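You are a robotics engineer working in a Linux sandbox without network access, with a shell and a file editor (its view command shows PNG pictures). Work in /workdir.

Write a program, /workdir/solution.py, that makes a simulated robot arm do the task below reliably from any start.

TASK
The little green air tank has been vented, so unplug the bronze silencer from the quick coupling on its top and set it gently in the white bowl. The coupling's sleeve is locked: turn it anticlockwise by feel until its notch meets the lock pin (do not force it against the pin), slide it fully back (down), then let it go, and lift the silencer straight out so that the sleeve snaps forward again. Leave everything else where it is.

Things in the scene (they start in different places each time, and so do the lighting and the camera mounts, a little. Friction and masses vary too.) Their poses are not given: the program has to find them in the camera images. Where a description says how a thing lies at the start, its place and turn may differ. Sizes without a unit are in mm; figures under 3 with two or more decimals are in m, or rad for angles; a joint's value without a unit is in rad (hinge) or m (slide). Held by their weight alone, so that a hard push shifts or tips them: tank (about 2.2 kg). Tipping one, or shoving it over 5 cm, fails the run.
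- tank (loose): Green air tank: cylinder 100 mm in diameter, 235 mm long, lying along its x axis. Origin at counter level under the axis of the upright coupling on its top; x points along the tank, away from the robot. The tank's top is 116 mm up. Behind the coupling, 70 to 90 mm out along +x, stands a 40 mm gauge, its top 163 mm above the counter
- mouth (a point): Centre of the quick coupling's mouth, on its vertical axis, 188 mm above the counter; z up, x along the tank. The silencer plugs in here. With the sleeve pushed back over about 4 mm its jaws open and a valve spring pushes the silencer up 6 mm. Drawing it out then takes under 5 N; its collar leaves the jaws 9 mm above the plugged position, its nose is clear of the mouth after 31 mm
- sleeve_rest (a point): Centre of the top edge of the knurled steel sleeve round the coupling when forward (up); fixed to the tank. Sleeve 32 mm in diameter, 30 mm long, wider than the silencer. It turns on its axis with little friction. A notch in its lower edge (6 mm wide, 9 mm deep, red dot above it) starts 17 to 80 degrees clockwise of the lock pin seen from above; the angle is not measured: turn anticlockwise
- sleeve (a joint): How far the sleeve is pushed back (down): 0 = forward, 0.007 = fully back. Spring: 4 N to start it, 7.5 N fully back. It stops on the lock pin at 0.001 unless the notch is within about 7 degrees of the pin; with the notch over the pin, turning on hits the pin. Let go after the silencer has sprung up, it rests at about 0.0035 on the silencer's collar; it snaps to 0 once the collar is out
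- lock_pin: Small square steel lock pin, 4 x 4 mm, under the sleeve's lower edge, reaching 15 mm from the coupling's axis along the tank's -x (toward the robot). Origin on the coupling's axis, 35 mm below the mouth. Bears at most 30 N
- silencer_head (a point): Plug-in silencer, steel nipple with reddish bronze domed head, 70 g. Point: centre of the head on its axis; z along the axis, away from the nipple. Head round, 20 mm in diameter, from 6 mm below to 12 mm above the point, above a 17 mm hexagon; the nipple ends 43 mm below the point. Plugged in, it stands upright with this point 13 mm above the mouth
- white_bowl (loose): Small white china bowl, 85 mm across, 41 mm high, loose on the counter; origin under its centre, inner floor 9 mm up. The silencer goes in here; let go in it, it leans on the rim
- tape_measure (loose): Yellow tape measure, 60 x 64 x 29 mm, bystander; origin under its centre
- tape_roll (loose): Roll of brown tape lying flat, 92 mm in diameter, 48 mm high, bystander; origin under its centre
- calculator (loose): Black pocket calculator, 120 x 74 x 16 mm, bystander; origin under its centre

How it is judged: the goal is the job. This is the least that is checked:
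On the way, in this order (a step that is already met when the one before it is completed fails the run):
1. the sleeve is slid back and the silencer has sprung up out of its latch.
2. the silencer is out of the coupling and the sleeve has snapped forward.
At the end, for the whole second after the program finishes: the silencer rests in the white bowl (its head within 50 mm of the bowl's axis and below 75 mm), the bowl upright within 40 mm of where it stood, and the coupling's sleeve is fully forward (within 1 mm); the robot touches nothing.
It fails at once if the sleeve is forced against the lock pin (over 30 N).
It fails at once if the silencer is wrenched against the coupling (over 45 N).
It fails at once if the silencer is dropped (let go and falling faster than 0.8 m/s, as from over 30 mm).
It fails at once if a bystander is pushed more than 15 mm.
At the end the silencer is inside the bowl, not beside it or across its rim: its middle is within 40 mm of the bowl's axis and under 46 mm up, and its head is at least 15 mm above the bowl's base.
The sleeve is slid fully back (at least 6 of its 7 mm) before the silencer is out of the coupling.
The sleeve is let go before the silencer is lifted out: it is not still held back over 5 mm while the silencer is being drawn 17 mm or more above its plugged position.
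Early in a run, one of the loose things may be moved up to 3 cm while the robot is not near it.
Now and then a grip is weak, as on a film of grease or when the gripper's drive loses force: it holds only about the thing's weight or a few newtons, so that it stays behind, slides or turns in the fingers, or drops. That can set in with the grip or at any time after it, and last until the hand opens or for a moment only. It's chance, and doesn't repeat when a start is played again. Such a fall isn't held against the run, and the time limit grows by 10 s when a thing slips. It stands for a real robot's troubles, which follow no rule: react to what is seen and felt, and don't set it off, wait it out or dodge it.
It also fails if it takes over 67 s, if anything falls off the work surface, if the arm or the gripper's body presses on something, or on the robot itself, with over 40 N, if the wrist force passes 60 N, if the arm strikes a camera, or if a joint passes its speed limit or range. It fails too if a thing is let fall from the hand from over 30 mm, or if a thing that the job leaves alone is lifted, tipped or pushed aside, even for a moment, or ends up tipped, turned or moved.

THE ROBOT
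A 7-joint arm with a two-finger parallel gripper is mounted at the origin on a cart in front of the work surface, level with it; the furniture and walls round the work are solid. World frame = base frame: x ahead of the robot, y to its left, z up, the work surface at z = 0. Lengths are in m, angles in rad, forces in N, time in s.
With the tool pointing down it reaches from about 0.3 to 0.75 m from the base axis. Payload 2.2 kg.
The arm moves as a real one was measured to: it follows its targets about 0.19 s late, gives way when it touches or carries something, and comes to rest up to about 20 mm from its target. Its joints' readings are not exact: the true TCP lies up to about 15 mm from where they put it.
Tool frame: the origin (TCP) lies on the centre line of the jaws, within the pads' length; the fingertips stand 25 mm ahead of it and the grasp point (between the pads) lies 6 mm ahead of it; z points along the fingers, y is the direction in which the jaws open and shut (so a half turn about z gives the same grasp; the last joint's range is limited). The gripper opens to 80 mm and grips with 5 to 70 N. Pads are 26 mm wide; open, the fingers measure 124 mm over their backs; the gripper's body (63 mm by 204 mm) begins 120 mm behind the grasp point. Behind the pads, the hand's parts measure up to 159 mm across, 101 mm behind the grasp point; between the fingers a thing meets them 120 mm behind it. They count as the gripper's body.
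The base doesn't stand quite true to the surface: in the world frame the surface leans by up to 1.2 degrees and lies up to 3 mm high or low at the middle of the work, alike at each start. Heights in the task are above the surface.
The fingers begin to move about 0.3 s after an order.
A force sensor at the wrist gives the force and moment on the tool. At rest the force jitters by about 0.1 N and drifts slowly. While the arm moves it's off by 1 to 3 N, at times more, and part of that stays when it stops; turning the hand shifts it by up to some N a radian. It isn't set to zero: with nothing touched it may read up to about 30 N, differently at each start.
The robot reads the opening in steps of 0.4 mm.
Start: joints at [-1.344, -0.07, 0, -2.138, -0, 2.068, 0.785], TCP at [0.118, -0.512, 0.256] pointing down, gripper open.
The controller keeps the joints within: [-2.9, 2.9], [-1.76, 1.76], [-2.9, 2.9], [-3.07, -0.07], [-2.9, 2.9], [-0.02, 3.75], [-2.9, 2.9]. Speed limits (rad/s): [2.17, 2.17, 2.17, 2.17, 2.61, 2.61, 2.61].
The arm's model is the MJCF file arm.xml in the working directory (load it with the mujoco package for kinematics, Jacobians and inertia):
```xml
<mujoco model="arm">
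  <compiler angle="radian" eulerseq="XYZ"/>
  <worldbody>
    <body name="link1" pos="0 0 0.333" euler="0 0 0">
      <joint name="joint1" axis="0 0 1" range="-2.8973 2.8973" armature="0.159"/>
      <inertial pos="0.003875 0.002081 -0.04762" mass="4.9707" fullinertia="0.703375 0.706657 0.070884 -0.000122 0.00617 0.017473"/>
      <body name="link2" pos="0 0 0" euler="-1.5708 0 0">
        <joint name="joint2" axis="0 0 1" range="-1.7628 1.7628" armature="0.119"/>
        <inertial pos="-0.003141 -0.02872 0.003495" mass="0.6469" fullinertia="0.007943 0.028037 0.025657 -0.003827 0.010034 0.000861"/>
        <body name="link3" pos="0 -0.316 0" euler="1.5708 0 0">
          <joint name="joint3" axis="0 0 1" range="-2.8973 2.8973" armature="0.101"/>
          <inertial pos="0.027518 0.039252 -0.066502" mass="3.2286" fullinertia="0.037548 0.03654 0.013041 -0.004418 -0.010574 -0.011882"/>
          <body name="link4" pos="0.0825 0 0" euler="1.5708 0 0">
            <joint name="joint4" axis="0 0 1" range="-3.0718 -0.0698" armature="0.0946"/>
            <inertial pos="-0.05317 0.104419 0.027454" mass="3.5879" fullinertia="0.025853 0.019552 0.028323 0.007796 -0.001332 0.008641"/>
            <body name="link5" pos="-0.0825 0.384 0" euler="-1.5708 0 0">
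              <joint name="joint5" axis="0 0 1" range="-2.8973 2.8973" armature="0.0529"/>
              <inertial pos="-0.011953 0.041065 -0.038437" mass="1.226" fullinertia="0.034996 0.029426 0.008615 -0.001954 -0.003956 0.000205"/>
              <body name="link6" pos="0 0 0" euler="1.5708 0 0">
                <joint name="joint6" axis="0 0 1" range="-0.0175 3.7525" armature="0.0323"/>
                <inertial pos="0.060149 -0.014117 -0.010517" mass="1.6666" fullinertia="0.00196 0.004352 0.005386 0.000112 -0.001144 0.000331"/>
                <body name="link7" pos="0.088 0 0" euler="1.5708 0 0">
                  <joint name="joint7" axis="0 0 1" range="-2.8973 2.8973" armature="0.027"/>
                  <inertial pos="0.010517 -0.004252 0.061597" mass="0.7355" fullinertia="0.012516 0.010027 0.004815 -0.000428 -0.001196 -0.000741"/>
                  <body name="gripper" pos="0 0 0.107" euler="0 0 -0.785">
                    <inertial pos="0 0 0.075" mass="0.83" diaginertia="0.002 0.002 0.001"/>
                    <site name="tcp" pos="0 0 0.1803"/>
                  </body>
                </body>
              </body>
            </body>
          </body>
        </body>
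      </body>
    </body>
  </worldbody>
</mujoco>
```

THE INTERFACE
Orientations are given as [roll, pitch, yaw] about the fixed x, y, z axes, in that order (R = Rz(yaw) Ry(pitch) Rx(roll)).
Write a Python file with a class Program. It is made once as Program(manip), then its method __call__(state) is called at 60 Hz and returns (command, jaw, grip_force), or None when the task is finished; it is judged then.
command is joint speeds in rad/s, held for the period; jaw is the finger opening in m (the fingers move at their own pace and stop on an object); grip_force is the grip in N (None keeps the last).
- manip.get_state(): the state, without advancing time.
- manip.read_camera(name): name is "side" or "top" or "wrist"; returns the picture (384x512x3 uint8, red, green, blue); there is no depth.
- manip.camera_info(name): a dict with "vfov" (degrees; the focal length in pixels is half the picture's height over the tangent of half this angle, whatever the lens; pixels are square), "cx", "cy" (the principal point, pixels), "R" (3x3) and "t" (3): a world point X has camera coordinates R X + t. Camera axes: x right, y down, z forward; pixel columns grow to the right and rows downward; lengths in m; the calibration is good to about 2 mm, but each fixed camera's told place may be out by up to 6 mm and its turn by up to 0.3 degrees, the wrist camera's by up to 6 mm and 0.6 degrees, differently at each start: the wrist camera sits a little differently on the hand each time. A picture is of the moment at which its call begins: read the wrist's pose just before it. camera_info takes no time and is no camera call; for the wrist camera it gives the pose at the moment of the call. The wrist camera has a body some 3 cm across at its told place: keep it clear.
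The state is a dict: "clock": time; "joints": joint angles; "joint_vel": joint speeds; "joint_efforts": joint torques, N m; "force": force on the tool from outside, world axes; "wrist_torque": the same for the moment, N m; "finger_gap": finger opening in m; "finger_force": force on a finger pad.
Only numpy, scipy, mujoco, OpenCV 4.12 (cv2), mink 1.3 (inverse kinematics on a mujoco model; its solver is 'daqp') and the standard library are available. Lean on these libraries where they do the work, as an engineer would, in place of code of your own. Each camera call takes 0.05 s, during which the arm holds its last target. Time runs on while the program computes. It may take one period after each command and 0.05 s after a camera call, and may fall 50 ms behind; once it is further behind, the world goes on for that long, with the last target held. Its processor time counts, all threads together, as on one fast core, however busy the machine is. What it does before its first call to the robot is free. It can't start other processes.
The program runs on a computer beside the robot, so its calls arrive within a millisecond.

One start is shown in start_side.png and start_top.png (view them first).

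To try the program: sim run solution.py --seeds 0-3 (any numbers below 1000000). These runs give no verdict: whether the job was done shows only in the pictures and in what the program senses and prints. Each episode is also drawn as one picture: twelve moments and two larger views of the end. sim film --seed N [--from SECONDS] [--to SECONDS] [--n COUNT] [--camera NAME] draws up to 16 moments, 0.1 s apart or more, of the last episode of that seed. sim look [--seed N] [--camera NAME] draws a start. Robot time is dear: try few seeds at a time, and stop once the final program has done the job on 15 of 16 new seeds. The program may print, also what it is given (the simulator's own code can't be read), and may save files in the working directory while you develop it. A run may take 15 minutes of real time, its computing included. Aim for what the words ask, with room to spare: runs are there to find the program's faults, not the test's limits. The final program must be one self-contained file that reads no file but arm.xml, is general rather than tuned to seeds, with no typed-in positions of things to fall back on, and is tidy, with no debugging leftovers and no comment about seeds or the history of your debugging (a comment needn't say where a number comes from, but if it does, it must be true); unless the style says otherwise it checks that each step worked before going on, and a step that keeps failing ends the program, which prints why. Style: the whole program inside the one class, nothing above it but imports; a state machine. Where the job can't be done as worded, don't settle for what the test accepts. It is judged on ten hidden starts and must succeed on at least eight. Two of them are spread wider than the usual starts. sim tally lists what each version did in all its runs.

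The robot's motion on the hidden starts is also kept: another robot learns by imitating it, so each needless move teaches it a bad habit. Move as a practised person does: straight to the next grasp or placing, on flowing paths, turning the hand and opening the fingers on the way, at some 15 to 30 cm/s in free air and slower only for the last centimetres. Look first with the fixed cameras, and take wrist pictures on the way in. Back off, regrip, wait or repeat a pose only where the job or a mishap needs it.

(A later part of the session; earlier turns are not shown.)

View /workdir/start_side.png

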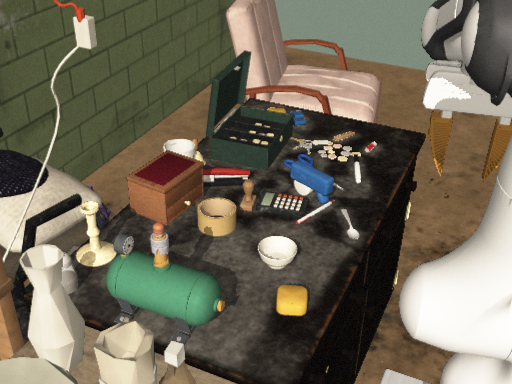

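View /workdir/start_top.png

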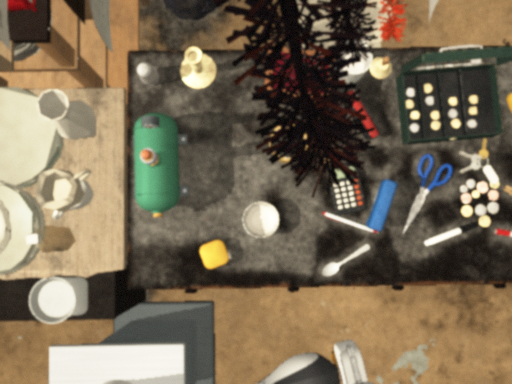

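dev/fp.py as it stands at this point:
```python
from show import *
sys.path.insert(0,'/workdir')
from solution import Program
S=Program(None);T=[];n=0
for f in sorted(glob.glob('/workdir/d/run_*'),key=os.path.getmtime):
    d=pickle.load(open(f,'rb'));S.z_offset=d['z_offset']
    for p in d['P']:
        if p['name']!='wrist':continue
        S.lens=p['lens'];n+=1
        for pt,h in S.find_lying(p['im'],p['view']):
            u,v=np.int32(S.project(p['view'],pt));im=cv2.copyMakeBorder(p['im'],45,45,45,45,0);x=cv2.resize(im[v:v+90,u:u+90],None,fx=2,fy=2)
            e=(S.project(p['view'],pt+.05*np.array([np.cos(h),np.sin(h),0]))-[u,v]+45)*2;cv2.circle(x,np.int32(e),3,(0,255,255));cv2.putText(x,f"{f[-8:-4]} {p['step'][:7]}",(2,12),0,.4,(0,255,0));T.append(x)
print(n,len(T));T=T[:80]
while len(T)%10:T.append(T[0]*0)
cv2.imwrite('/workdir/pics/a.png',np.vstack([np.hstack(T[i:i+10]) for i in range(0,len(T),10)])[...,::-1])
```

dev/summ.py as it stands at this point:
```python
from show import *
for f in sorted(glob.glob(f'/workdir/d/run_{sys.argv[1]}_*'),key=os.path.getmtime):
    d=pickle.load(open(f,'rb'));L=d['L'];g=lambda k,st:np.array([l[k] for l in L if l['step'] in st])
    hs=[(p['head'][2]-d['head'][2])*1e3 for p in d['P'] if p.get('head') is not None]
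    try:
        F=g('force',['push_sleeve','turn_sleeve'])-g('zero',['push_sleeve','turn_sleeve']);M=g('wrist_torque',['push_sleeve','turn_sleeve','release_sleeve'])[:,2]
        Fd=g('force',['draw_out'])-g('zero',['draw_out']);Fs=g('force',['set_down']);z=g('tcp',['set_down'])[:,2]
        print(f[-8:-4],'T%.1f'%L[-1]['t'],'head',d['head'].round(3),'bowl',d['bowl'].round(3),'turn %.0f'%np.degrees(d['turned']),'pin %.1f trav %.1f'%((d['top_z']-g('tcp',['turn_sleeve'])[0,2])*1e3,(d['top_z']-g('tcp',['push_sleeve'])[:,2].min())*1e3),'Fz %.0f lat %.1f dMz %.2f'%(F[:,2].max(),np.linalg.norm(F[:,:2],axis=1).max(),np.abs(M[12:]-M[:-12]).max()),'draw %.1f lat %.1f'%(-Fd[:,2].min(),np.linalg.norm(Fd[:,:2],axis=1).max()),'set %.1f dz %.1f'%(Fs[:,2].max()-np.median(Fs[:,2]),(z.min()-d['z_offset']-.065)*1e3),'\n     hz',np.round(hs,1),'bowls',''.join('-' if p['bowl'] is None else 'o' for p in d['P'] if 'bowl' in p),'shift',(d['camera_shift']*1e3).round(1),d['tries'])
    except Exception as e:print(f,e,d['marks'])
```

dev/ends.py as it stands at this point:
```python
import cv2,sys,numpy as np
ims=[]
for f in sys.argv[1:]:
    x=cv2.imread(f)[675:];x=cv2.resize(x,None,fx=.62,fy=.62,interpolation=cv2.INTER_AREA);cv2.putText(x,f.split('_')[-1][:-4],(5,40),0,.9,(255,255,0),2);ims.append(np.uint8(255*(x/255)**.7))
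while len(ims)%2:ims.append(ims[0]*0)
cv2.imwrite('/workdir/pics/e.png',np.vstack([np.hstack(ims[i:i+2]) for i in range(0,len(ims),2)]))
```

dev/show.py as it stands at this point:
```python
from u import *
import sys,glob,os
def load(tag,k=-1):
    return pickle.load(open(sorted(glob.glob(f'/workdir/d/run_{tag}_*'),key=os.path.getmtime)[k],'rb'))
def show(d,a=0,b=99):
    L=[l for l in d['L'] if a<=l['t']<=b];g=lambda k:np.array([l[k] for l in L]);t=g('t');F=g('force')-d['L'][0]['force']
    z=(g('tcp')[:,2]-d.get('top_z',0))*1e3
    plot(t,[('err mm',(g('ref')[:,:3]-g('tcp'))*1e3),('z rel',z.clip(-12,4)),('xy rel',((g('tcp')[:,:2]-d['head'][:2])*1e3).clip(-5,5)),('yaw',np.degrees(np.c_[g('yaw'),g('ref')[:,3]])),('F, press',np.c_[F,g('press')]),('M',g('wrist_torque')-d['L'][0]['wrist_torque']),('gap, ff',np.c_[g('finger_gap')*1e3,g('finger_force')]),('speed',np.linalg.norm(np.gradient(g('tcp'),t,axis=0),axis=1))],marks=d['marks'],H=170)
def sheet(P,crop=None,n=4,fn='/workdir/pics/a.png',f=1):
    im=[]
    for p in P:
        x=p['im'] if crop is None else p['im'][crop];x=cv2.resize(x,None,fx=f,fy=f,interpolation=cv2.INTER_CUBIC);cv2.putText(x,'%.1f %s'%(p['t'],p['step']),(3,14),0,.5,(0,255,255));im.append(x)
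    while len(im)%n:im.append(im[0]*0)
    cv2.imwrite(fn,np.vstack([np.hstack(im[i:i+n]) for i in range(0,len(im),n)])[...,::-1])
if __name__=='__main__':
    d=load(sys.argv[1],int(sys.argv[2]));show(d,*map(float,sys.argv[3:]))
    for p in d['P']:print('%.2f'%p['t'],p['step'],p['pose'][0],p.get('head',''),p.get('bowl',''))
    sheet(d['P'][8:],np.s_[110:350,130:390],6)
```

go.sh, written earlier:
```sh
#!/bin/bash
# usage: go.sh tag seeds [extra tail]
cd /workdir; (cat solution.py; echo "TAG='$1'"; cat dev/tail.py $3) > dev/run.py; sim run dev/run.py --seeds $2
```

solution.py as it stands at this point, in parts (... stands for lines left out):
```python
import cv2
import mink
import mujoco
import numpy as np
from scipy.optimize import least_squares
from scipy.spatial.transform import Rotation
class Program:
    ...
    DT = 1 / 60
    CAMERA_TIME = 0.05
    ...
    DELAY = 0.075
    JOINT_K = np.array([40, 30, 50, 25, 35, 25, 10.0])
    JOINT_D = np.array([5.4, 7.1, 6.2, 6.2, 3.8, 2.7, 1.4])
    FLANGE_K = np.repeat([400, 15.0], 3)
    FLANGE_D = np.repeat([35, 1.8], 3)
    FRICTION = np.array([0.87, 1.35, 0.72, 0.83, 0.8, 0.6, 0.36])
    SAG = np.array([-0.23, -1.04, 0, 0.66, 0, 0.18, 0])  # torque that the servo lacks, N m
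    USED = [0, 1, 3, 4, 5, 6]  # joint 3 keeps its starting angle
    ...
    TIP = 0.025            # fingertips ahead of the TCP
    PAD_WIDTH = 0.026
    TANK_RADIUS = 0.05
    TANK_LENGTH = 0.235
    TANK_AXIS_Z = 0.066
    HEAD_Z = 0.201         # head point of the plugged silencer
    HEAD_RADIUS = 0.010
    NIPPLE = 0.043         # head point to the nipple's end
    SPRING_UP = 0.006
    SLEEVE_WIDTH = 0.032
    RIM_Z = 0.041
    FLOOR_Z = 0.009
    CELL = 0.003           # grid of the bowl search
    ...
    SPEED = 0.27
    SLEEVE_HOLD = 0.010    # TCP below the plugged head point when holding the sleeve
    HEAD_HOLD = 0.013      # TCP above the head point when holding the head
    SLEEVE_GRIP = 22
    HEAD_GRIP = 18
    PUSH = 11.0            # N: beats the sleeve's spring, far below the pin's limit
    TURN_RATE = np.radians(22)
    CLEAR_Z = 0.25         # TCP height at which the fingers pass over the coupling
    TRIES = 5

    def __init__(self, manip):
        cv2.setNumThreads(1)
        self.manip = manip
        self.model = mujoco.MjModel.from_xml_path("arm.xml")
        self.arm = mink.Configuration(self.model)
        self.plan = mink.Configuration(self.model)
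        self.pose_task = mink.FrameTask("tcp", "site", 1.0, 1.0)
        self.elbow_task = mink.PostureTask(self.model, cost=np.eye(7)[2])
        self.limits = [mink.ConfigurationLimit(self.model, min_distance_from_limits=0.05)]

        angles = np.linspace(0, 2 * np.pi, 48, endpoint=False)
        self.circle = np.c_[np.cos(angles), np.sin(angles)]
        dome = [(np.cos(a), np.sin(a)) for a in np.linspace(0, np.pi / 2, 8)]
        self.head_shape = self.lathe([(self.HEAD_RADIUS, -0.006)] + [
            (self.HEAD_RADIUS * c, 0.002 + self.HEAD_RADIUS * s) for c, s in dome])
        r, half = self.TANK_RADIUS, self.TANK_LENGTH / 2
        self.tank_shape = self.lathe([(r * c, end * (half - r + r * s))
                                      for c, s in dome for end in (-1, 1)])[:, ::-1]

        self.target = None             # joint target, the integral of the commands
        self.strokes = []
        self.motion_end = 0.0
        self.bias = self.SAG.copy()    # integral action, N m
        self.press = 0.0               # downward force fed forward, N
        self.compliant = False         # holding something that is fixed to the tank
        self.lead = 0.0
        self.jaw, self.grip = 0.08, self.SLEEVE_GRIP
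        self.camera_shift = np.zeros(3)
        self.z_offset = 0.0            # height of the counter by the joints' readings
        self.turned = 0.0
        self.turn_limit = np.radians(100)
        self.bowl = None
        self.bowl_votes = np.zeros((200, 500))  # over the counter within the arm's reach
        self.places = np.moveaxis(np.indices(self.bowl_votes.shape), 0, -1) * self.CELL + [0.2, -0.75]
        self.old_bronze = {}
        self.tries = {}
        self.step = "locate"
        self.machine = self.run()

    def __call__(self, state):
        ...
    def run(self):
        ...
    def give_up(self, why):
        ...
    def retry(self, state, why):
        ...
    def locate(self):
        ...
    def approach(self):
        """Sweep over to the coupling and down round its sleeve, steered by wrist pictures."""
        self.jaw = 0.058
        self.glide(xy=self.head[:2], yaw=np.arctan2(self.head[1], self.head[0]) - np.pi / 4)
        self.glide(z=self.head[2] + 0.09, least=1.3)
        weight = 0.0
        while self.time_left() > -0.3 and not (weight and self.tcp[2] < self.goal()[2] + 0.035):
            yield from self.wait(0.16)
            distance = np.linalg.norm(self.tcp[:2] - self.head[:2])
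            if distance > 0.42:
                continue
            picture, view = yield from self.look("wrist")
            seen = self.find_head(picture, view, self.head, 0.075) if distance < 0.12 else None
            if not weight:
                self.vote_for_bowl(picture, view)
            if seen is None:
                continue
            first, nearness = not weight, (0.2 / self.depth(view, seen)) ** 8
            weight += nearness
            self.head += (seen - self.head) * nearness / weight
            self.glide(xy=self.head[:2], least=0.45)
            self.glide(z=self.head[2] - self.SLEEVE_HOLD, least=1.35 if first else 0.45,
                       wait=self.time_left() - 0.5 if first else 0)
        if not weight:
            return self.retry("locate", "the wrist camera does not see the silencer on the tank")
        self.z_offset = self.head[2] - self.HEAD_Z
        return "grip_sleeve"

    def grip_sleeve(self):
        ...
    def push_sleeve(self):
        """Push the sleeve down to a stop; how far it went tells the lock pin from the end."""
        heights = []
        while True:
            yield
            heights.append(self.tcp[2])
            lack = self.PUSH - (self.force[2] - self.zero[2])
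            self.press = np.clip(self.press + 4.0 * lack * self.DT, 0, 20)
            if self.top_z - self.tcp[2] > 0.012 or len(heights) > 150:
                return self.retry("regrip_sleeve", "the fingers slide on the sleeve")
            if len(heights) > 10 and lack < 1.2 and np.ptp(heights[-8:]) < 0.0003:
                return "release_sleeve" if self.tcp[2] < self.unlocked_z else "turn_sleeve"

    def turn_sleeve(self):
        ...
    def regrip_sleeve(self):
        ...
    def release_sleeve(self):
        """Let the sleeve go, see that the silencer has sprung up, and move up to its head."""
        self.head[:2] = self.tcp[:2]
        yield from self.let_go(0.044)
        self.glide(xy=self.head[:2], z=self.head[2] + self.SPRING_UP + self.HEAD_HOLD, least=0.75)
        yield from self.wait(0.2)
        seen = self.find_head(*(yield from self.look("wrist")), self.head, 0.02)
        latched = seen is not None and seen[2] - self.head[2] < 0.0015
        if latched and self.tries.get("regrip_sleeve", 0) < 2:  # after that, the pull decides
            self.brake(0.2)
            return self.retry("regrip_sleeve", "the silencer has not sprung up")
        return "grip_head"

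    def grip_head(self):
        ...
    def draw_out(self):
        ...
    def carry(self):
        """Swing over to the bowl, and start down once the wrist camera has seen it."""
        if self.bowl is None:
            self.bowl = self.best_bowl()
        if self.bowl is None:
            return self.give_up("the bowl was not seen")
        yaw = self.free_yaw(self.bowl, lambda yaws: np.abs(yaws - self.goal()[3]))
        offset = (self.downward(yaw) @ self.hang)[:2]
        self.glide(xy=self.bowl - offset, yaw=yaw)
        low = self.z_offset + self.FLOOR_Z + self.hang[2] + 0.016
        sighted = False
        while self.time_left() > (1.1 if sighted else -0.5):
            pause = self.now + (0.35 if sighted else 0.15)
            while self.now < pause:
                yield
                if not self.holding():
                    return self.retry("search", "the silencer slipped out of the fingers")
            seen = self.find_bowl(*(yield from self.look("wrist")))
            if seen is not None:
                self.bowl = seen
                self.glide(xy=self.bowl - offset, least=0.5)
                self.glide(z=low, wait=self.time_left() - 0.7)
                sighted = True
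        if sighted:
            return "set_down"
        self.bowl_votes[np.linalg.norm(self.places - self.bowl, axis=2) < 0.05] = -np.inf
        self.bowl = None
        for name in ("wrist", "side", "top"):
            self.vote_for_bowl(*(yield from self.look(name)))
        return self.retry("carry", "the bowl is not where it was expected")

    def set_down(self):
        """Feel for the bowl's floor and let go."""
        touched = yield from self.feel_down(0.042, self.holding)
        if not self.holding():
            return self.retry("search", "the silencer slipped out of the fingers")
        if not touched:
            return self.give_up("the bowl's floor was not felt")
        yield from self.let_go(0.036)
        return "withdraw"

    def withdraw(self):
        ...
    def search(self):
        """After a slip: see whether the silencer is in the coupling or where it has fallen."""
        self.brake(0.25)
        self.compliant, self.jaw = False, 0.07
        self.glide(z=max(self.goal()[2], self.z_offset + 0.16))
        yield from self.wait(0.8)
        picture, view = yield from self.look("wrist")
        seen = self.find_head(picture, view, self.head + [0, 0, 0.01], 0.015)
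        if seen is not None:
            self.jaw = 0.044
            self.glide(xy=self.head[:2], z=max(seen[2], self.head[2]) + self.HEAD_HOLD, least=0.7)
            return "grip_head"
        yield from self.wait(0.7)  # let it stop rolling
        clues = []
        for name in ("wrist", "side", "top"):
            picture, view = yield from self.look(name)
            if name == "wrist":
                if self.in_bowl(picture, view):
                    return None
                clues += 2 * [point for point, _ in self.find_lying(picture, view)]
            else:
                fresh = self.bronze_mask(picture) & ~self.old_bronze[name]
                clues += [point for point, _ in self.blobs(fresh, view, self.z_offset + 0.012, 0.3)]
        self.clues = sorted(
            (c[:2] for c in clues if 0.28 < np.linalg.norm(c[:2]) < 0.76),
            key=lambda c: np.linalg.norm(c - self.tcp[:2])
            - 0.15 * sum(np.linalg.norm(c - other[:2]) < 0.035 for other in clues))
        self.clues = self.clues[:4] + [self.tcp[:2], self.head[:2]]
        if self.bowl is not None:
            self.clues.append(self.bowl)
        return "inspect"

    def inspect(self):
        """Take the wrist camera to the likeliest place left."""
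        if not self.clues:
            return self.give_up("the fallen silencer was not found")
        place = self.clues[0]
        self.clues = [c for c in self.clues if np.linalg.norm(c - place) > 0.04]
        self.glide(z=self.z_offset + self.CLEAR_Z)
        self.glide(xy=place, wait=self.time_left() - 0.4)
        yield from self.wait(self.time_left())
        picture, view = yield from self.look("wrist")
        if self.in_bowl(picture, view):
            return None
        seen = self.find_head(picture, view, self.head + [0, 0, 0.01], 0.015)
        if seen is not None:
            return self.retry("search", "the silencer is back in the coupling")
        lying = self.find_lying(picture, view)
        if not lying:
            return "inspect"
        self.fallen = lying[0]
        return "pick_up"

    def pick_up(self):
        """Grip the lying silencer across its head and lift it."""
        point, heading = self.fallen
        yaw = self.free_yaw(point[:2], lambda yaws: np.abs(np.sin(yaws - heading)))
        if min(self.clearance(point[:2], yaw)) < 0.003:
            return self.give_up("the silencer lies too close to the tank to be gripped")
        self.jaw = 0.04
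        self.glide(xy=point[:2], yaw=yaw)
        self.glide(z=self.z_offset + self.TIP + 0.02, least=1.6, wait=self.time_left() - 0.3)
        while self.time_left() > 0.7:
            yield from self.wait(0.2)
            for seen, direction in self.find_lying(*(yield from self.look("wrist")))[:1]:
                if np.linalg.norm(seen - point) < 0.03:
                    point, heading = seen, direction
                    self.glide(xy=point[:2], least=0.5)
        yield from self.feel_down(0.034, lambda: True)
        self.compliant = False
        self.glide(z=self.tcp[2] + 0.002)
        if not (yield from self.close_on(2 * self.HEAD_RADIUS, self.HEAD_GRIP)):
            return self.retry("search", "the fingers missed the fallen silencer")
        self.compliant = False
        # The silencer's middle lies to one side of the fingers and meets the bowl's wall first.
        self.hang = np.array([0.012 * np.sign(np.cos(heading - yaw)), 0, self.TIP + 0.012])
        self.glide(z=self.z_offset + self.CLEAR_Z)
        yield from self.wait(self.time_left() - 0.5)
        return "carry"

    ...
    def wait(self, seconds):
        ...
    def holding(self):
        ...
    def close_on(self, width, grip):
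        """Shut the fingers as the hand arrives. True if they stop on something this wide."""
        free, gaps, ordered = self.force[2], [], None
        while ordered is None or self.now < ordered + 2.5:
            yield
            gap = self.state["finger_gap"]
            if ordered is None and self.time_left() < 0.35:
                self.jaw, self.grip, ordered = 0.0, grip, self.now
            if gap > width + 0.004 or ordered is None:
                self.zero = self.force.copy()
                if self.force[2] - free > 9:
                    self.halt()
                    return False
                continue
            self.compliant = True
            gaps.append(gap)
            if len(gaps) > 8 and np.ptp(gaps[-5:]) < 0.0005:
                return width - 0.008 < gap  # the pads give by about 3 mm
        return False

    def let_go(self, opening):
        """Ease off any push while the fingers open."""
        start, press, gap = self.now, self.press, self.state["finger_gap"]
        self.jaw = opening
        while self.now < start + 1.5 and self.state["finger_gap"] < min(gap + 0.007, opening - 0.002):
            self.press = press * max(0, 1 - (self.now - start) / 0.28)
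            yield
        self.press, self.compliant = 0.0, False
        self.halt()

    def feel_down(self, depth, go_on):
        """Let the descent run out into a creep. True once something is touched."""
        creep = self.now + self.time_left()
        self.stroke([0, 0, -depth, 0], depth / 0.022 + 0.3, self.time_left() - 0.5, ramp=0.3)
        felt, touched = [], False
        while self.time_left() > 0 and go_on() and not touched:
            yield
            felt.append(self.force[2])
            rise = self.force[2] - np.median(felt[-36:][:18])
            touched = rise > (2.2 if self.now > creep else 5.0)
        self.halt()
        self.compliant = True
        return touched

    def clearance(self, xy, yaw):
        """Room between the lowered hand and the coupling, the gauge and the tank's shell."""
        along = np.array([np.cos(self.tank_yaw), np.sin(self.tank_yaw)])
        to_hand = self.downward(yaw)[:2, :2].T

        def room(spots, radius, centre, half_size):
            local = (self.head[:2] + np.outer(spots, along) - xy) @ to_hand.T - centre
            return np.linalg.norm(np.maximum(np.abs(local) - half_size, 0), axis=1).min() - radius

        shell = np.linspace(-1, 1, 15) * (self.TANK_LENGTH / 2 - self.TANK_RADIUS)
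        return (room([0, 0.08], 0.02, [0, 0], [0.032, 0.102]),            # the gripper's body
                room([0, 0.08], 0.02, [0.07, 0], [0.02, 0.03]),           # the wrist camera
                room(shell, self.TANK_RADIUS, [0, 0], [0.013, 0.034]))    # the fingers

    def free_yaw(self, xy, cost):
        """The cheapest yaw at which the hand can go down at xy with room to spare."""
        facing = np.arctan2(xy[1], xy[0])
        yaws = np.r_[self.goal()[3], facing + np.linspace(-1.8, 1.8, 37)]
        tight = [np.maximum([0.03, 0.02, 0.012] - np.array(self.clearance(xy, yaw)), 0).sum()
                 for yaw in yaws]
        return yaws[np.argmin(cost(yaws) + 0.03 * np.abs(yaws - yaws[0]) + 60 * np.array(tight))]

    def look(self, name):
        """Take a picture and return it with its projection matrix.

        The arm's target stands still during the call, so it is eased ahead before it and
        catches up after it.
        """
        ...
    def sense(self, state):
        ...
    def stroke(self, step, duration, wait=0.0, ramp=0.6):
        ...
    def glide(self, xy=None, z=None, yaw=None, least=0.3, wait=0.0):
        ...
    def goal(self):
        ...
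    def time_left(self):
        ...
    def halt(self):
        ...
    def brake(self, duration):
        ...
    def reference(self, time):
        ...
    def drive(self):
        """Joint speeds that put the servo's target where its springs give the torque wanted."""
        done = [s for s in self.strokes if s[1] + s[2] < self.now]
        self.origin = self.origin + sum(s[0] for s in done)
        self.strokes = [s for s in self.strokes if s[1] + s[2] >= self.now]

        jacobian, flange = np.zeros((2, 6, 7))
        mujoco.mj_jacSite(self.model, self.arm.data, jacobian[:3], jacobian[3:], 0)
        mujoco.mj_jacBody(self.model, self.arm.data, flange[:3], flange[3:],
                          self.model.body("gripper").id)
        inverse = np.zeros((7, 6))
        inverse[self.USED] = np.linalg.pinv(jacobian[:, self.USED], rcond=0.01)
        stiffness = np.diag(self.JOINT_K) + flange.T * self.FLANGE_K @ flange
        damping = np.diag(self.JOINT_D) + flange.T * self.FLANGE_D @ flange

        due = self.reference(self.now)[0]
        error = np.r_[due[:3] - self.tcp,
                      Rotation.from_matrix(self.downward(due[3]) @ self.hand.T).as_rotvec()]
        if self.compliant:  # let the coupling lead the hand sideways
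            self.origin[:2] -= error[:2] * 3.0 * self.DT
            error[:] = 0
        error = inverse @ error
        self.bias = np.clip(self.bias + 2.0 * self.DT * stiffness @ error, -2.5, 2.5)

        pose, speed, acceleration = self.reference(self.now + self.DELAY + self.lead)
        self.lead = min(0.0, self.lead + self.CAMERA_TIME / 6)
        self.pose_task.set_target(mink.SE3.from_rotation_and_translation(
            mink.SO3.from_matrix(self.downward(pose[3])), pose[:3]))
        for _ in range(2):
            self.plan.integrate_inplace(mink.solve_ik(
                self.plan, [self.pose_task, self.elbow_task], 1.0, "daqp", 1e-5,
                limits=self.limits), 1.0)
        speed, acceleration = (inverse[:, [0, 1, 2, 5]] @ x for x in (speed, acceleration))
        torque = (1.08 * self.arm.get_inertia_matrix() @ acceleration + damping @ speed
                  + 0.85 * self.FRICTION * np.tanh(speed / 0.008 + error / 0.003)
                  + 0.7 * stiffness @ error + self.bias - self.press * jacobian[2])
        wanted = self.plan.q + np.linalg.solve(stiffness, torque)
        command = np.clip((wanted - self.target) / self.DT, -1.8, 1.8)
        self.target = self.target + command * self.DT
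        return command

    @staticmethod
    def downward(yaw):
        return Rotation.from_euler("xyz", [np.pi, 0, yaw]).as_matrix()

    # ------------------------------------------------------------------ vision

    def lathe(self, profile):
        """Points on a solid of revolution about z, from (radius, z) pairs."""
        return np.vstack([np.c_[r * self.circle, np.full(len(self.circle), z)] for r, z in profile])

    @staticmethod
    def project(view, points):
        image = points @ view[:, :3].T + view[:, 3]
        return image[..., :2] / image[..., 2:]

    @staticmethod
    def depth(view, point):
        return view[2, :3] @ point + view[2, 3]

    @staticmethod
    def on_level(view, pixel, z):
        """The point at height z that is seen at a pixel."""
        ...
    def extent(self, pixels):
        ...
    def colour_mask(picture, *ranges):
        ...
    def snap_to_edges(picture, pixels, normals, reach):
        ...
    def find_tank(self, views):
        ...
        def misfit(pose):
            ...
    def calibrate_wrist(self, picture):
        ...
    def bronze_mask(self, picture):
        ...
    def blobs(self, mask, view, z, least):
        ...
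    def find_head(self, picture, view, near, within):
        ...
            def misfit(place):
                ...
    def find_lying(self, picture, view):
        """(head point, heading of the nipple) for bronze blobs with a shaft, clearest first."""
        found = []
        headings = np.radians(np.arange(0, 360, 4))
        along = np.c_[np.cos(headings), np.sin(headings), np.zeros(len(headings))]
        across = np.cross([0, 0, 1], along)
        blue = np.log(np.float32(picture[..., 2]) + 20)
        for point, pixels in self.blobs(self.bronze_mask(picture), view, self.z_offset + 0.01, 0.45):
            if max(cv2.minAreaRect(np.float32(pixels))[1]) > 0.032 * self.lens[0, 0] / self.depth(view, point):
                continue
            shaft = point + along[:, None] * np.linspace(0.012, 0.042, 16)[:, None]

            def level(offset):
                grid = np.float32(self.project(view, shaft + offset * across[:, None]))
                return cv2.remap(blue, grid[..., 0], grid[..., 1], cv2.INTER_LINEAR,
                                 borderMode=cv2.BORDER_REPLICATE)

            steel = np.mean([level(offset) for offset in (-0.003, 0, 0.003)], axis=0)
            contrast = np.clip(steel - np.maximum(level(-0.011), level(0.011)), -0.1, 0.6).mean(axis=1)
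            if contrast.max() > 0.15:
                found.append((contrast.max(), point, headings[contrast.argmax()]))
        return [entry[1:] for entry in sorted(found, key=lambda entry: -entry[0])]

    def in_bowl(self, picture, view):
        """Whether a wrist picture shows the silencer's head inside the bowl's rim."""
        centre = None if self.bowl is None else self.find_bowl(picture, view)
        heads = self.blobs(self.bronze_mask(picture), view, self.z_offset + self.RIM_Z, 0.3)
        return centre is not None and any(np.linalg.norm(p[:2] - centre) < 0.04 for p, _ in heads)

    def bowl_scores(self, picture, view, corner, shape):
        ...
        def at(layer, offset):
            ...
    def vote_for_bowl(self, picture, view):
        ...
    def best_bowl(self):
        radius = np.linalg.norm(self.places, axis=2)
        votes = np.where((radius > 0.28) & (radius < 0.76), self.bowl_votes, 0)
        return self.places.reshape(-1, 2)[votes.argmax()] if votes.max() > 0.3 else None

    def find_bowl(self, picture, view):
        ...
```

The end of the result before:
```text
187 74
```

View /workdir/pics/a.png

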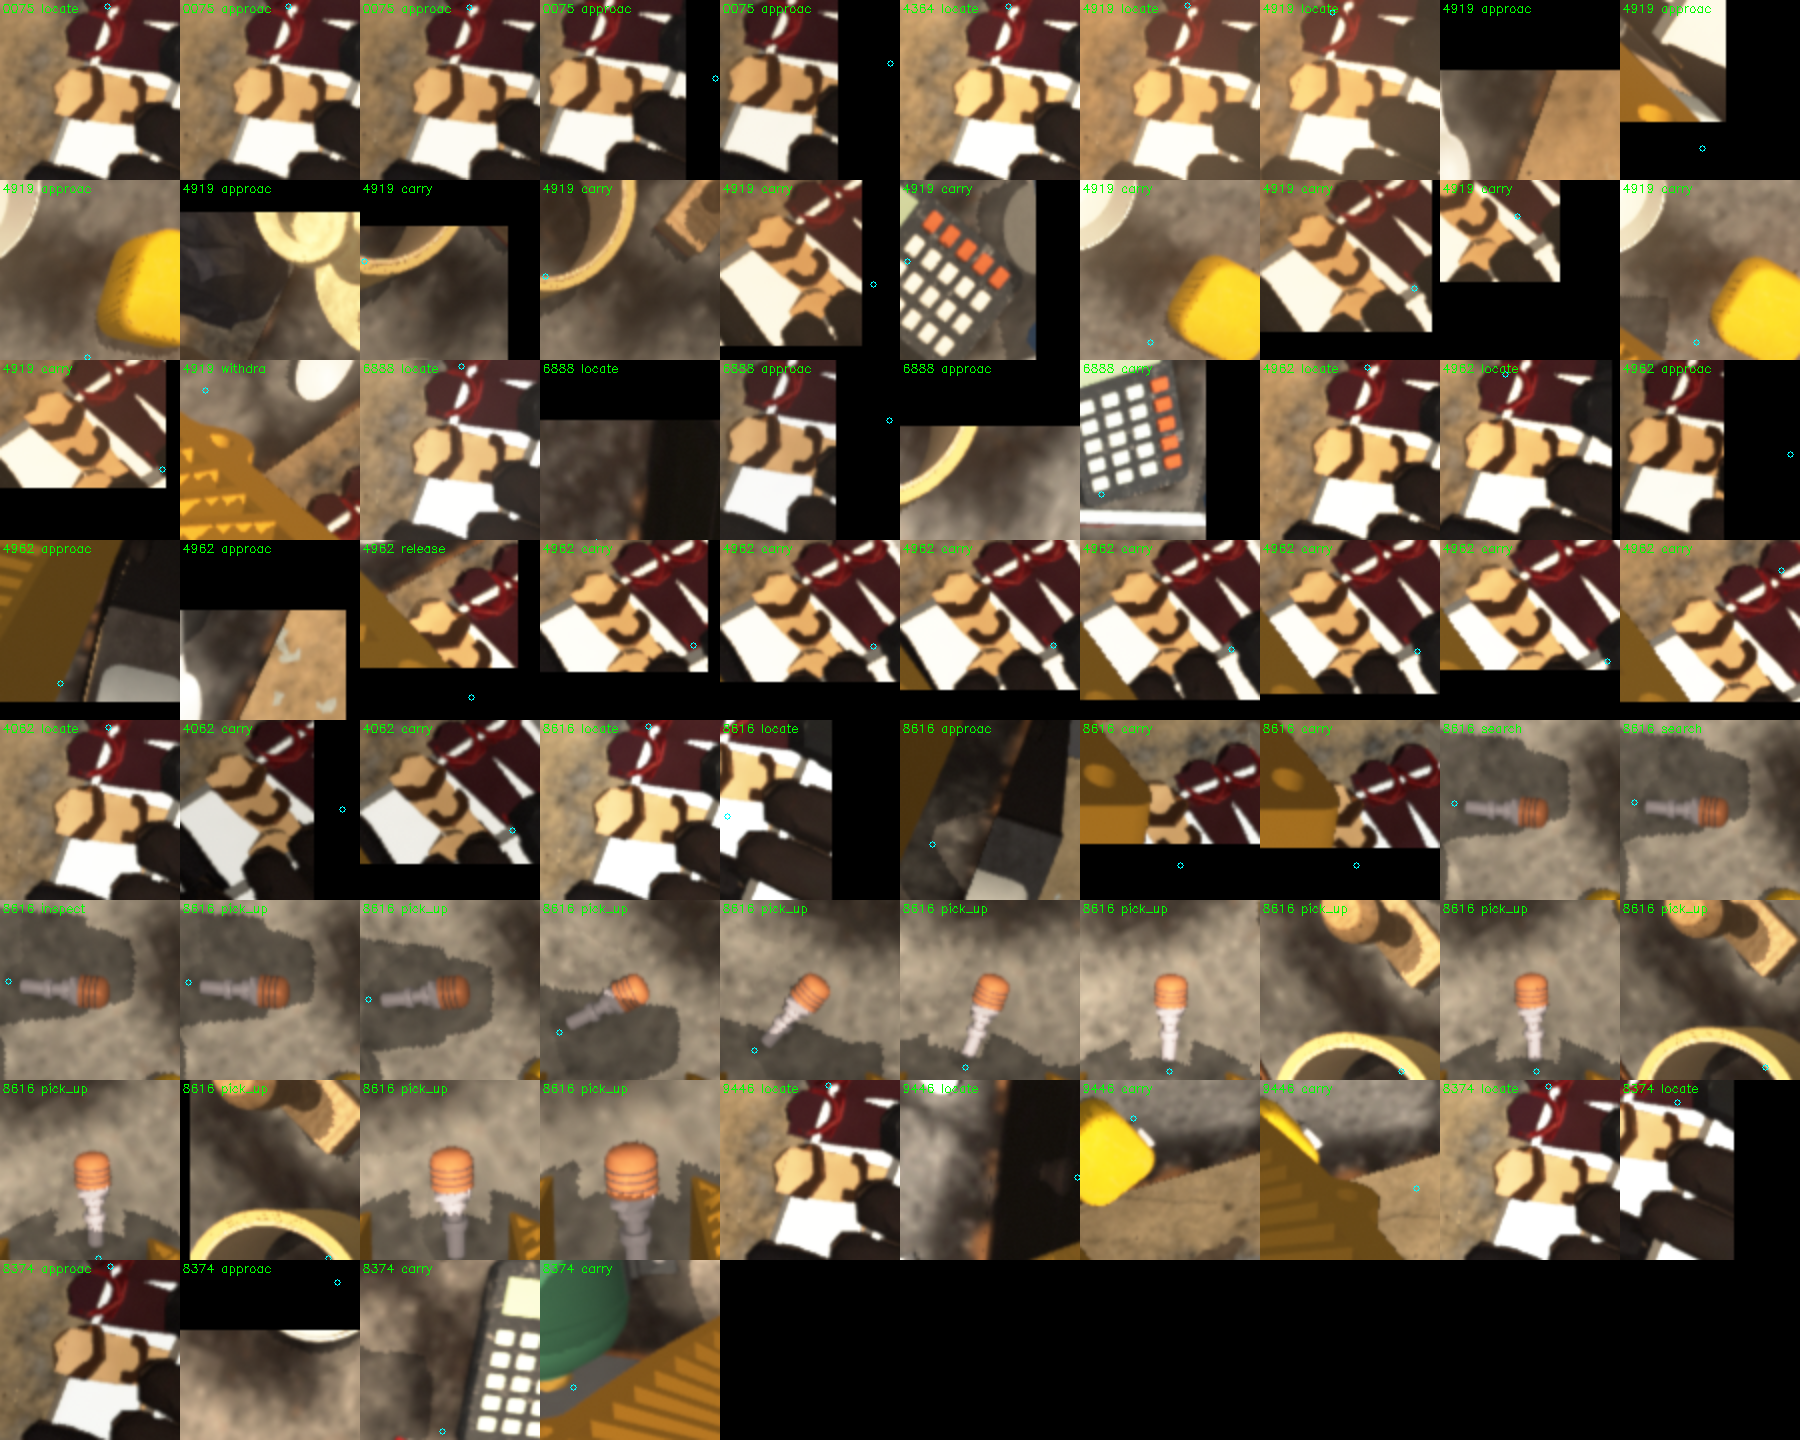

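```bash
cd /workdir; cat > dev/ed5.py <<'E'
s=open('solution.py').read()
def rep(a,b):
    global s
    assert s.count(a)==1,a
    s=s.replace(a,b)
a=s.index("        blue = np.log(np.float32(picture[..., 2])");b=s.index("            shaft = point + along")
s=s[:a]+'''        blue = np.log(np.float32(picture[..., 2]) + 20)
        for point, pixels in self.blobs(self.bronze_mask(picture), view, self.z_offset + 0.01, 0.45):
            outline = np.int32(pixels)
            sides = np.array(cv2.minAreaRect(outline)[1])
            size = sides * self.depth(view, point) / self.lens[0, 0]
            inside = cv2.fillPoly(np.zeros(picture.shape[:2], np.uint8), [outline], 1)
            red, _, low = np.median(picture[inside > 0], axis=0)
            if not (self.in_reach(point) and 0.013 < size.min() and size.max() < 0.03
                    and cv2.contourArea(outline) > 0.68 * sides.prod() and red > max(85, 1.75 * low)):
                continue
'''+s[b:]
rep('''            contrast = np.clip(steel - np.maximum(level(-0.011), level(0.011)), -0.1, 0.6).mean(axis=1)
            if contrast.max() > 0.15:''','''            contrast = np.clip(steel - np.maximum(level(-0.011), level(0.011)), -0.1, 0.6).mean(axis=1)
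            if contrast.max() > 0.12:''')
rep('''        radius = np.linalg.norm(self.places, axis=2)
        votes = np.where((radius > 0.28) & (radius < 0.76), self.bowl_votes, 0)
''','''        votes = np.where(self.in_reach(self.places), self.bowl_votes, 0)
''')
rep("if 0.28 < np.linalg.norm(c[:2]) < 0.76)","if self.in_reach(c))")
rep('''    @staticmethod
    def downward(yaw):''','''    @staticmethod
    def in_reach(points):
        radius = np.linalg.norm(points[..., :2], axis=-1)
        return (radius > 0.28) & (radius < 0.77)

    @staticmethod
    def downward(yaw):''')
# approach
rep('''        self.glide(z=self.head[2] + 0.09, least=1.3)
        weight = 0.0
        while self.time_left() > -0.3 and''','''        self.glide(z=self.head[2] + 0.102, least=1.3)
        self.glide(z=self.head[2] + 0.07, least=1.1, wait=self.time_left() - 0.75)
        weight = 0.0
        while self.time_left() > -0.3 and''')
rep('''least=1.35 if first else 0.45,
                       wait=self.time_left() - 0.5 if first else 0)''','''least=1.2 if first else 0.45,
                       wait=self.time_left() - 0.75 if first else 0)''')
rep('''                return self.retry("regrip_sleeve", "the fingers slide on the sleeve")''','''                self.press = 0.0
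                return self.retry("regrip_sleeve", "the fingers slide on the sleeve")''')
rep('''        self.press, self.compliant = 0.0, False
        self.halt()
''','''        self.press, self.compliant = 0.0, False
''')
rep('''        yield from self.let_go(0.044)
''','''        yield from self.let_go(0.044)
        self.halt()
''')
rep('''            self.origin[:2] -= error[:2] * 3.0 * self.DT
''','''            side_force = (self.force - self.zero)[:2] if self.press else 0
            self.origin[:2] += (0.008 * side_force - 3.0 * error[:2]) * self.DT
''')
rep("self.glide(z=low, wait=self.time_left() - 0.7)","self.glide(z=low, wait=self.time_left() - 0.9)")
rep("(1.1 if sighted else -0.5)","(1.0 if sighted else -0.5)")
rep("CLEAR_Z = 0.25 ","CLEAR_Z = 0.27 ")
rep('''        touched = yield from self.feel_down(0.042, self.holding)
''','''        yield from self.feel_down(0.042, self.holding)
''')
rep('''        if not touched:
            return self.give_up("the bowl's floor was not felt")
''','')
rep('''        """Feel for the bowl's floor and let go."""''','''        """Feel for the bowl's floor and let go.

        The creep ends well below where the silencer meets the floor, so if nothing is felt, it
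        has slid up in a weak grip and is standing there all the same.
        """''')
rep('''        """Let the descent run out into a creep. True once something is touched."""''','''        """Let the descent run out into a creep, and stop when something is touched."""''')
rep('''        self.compliant = True
        return touched
''','''        self.compliant = True
''')
rep('''            self.jaw = 0.044
            self.glide(xy=self.head[:2], z=max(seen[2], self.head[2]) + self.HEAD_HOLD, least=0.7)
''','''            self.jaw = 0.044
            self.glide(z=max(self.goal()[2], self.z_offset + self.CLEAR_Z))
            self.glide(xy=self.head[:2], wait=self.time_left() - 0.3)
            self.glide(z=max(seen[2], self.head[2]) + self.HEAD_HOLD, least=0.8,
                       wait=self.time_left() - 0.3)
''')
rep('''        lying = self.find_lying(picture, view)
''','''        lying = [found for found in self.find_lying(picture, view)
                 if np.linalg.norm(found[0][:2] - place) < 0.15]
''')
rep('''            for seen, direction in self.find_lying(*(yield from self.look("wrist")))[:1]:
                if np.linalg.norm(seen - point) < 0.03:''','''            for seen, direction in self.find_lying(*(yield from self.look("wrist"))):
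                if np.linalg.norm(seen - point) < 0.025:''')
a=s.index("    def clearance(");b=s.index("    def look(")
s=s[:a]+'''    def clearance(self, xy, yaw):
        """Room round the lowered hand: body, wrist camera, fingers to tank, fingers to bowl."""
        def room(spots, radius, centre, half_size):
            local = (np.array(spots) - xy) @ self.downward(yaw)[:2, :2] - centre
            return np.linalg.norm(np.maximum(np.abs(local) - half_size, 0), axis=1).min() - radius

        along = np.array([np.cos(self.tank_yaw), np.sin(self.tank_yaw)])
        fittings = [self.head[:2], self.head[:2] + 0.08 * along]  # coupling and gauge
        half = self.TANK_LENGTH / 2 - self.TANK_RADIUS
        shell = self.head[:2] + np.outer(np.linspace(-half, half, 15), along)
        return np.array([room(fittings, 0.02, [0, 0], [0.032, 0.102]),
                         room(fittings, 0.02, [0.07, 0], [0.02, 0.03]),
                         room(shell, self.TANK_RADIUS, [0, 0], [0.013, 0.032]),
                         1 if self.bowl is None else room([self.bowl], 0.043, [0, 0], [0.013, 0.028])])

    def free_yaw(self, xy, cost):
        """The cheapest yaw at which the hand can go down at xy with room to spare."""
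        yaws = np.r_[self.goal()[3], np.arctan2(xy[1], xy[0]) + np.linspace(-1.8, 1.8, 37)]
        tight = np.array([np.maximum([0.03, 0.02, 0.01, 0.003] - self.clearance(xy, yaw), 0).sum()
                          for yaw in yaws])
        return yaws[np.argmin(cost(yaws) + 0.03 * np.abs(yaws - yaws[0]) + 60 * tight)]

'''+s[b:]
rep("if min(self.clearance(point[:2], yaw)) < 0.003:","if self.clearance(point[:2], yaw)[:3].min() < 0:")
rep('''        heads = self.blobs(self.bronze_mask(picture), view, self.z_offset + self.RIM_Z, 0.3)
        return centre is not None and any(np.linalg.norm(p[:2] - centre) < 0.04 for p, _ in heads)
''','''        if centre is None:
            return False
        self.bowl = centre
        heads = self.blobs(self.bronze_mask(picture), view, self.z_offset + self.RIM_Z, 0.3)
        return any(np.linalg.norm(point[:2] - centre) < 0.038 for point, _ in heads)
''')
open('solution.py','w').write(s)
E
python dev/ed5.py; python dev/fp.py
```

View /workdir/pics/a.png

```text
187 15
```

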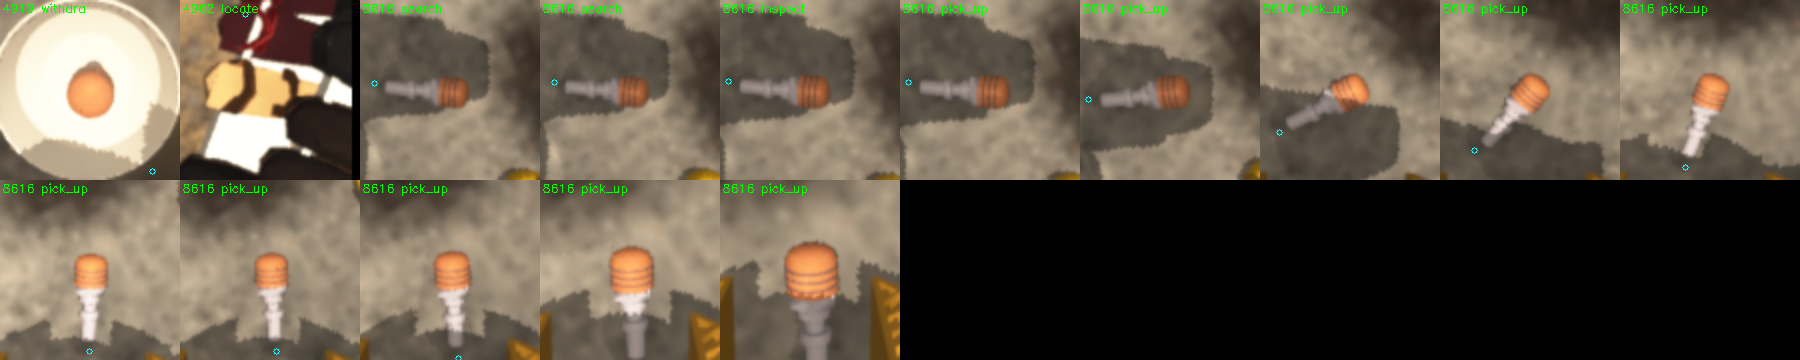

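```bash
cd /workdir; for s in 117 110 123 102; do dev/go.sh e $s | grep -v -e '^1 run' -e 'printed'; done; python dev/summ.py e; python dev/ends.py $(ls -t pics/film_* | head -4); python dev/show.py e 0 >/dev/null
```

View /workdir/pics/e.png

View /workdir/pics/p.png

```text
seed 117: ran (16.0 s)
  peaks (forces smoothed over 0.04 s; joint_speed as a share of its limit): {'wrist_N': 12.24, 'joint_speed': 0.31}
    locate@0.0 approach@0.3 grip_sleeve@3.7 push_sleeve@4.6 turn_sleeve@5.0 push_sleeve@8.3 release_sleeve@8.6 grip_head@9.3 draw_out@10.2 carry@10.9 set_down@11.6 withdraw@13.5 None@14.7 head [ 0.64  -0.218  0.217] turned 71
seed 117 drawn, picture: /workdir/pics/film_15_117.png
seed 110: ran (14.97 s)
  peaks (forces smoothed over 0.04 s; joint_speed as a share of its limit): {'wrist_N': 12.54, 'joint_speed': 0.27}
    locate@0.0 approach@0.3 grip_sleeve@3.3 push_sleeve@4.2 turn_sleeve@4.6 push_sleeve@7.1 release_sleeve@7.3 grip_head@8.1 draw_out@8.9 carry@9.7 set_down@10.8 withdraw@12.5 None@13.7 head [ 0.512 -0.281  0.212] turned 52
seed 110 drawn, picture: /workdir/pics/film_16_110.png
seed 123: ran (13.38 s)
  peaks (forces smoothed over 0.04 s; joint_speed as a share of its limit): {'wrist_N': 12.88, 'joint_speed': 0.35}
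    locate@0.0 approach@0.3 grip_sleeve@3.2 push_sleeve@4.1 turn_sleeve@4.5 push_sleeve@5.4 release_sleeve@5.6 grip_head@6.3 draw_out@7.2 carry@7.9 set_down@9.3 withdraw@10.9 None@12.1 head [ 0.493 -0.227  0.217] turned 16
seed 123 drawn, picture: /workdir/pics/film_17_123.png
seed 102: ran (15.2 s)
  peaks (forces smoothed over 0.04 s; joint_speed as a share of its limit): {'wrist_N': 12.62, 'joint_speed': 0.27}
    locate@0.0 approach@0.3 grip_sleeve@3.4 push_sleeve@4.3 turn_sleeve@4.7 push_sleeve@7.5 release_sleeve@7.7 grip_head@8.4 draw_out@9.3 carry@10.0 set_down@11.2 withdraw@12.7 None@13.9 head [ 0.56  -0.211  0.215] turned 58
seed 102 drawn, picture: /workdir/pics/film_18_102.png
0201 T14.6 head [ 0.64  -0.218  0.217] bowl [ 0.596 -0.334] turn 71 pin 2.0 trav 8.3 Fz 17 lat 3.1 dMz 0.09 draw 1.7 lat 1.5 set 6.1 dz -1.5 
     hz [-0.3 -1.9  0.  -0.4  0.3  4.7] bowls ooo shift [ 0.4 -3.9  4.7] {}
3961 T13.6 head [ 0.512 -0.281  0.212] bowl [ 0.433 -0.44 ] turn 52 pin 1.8 trav 8.0 Fz 17 lat 3.9 dMz 0.07 draw 1.6 lat 1.2 set 8.2 dz -2.0 
     hz [ 0.7  0.8  1.3 -0.7  6. ] bowls oooo shift [ 0.   3.8 -2.2] {}
6928 T12.0 head [ 0.493 -0.227  0.217] bowl [ 0.514 -0.45 ] turn 16 pin 1.9 trav 8.1 Fz 17 lat 3.4 dMz 0.07 draw 1.3 lat 1.2 set 7.0 dz -2.9 
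     hz [ 3.1  1.4 -0.2 -0.5 -0.2  2.5] bowls -oooo shift [-0.9  1.3 -1.6] {}
7934 T13.8 head [ 0.56  -0.211  0.215] bowl [ 0.464 -0.327] turn 58 pin 1.8 trav 8.0 Fz 17 lat 3.5 dMz 0.08 draw 1.8 lat 0.9 set 6.2 dz -1.7 
     hz [ 0.1  0.6  0.5 -0.3  4.6] bowls oooo shift [-0.5 -3.6  4.4] {}
```

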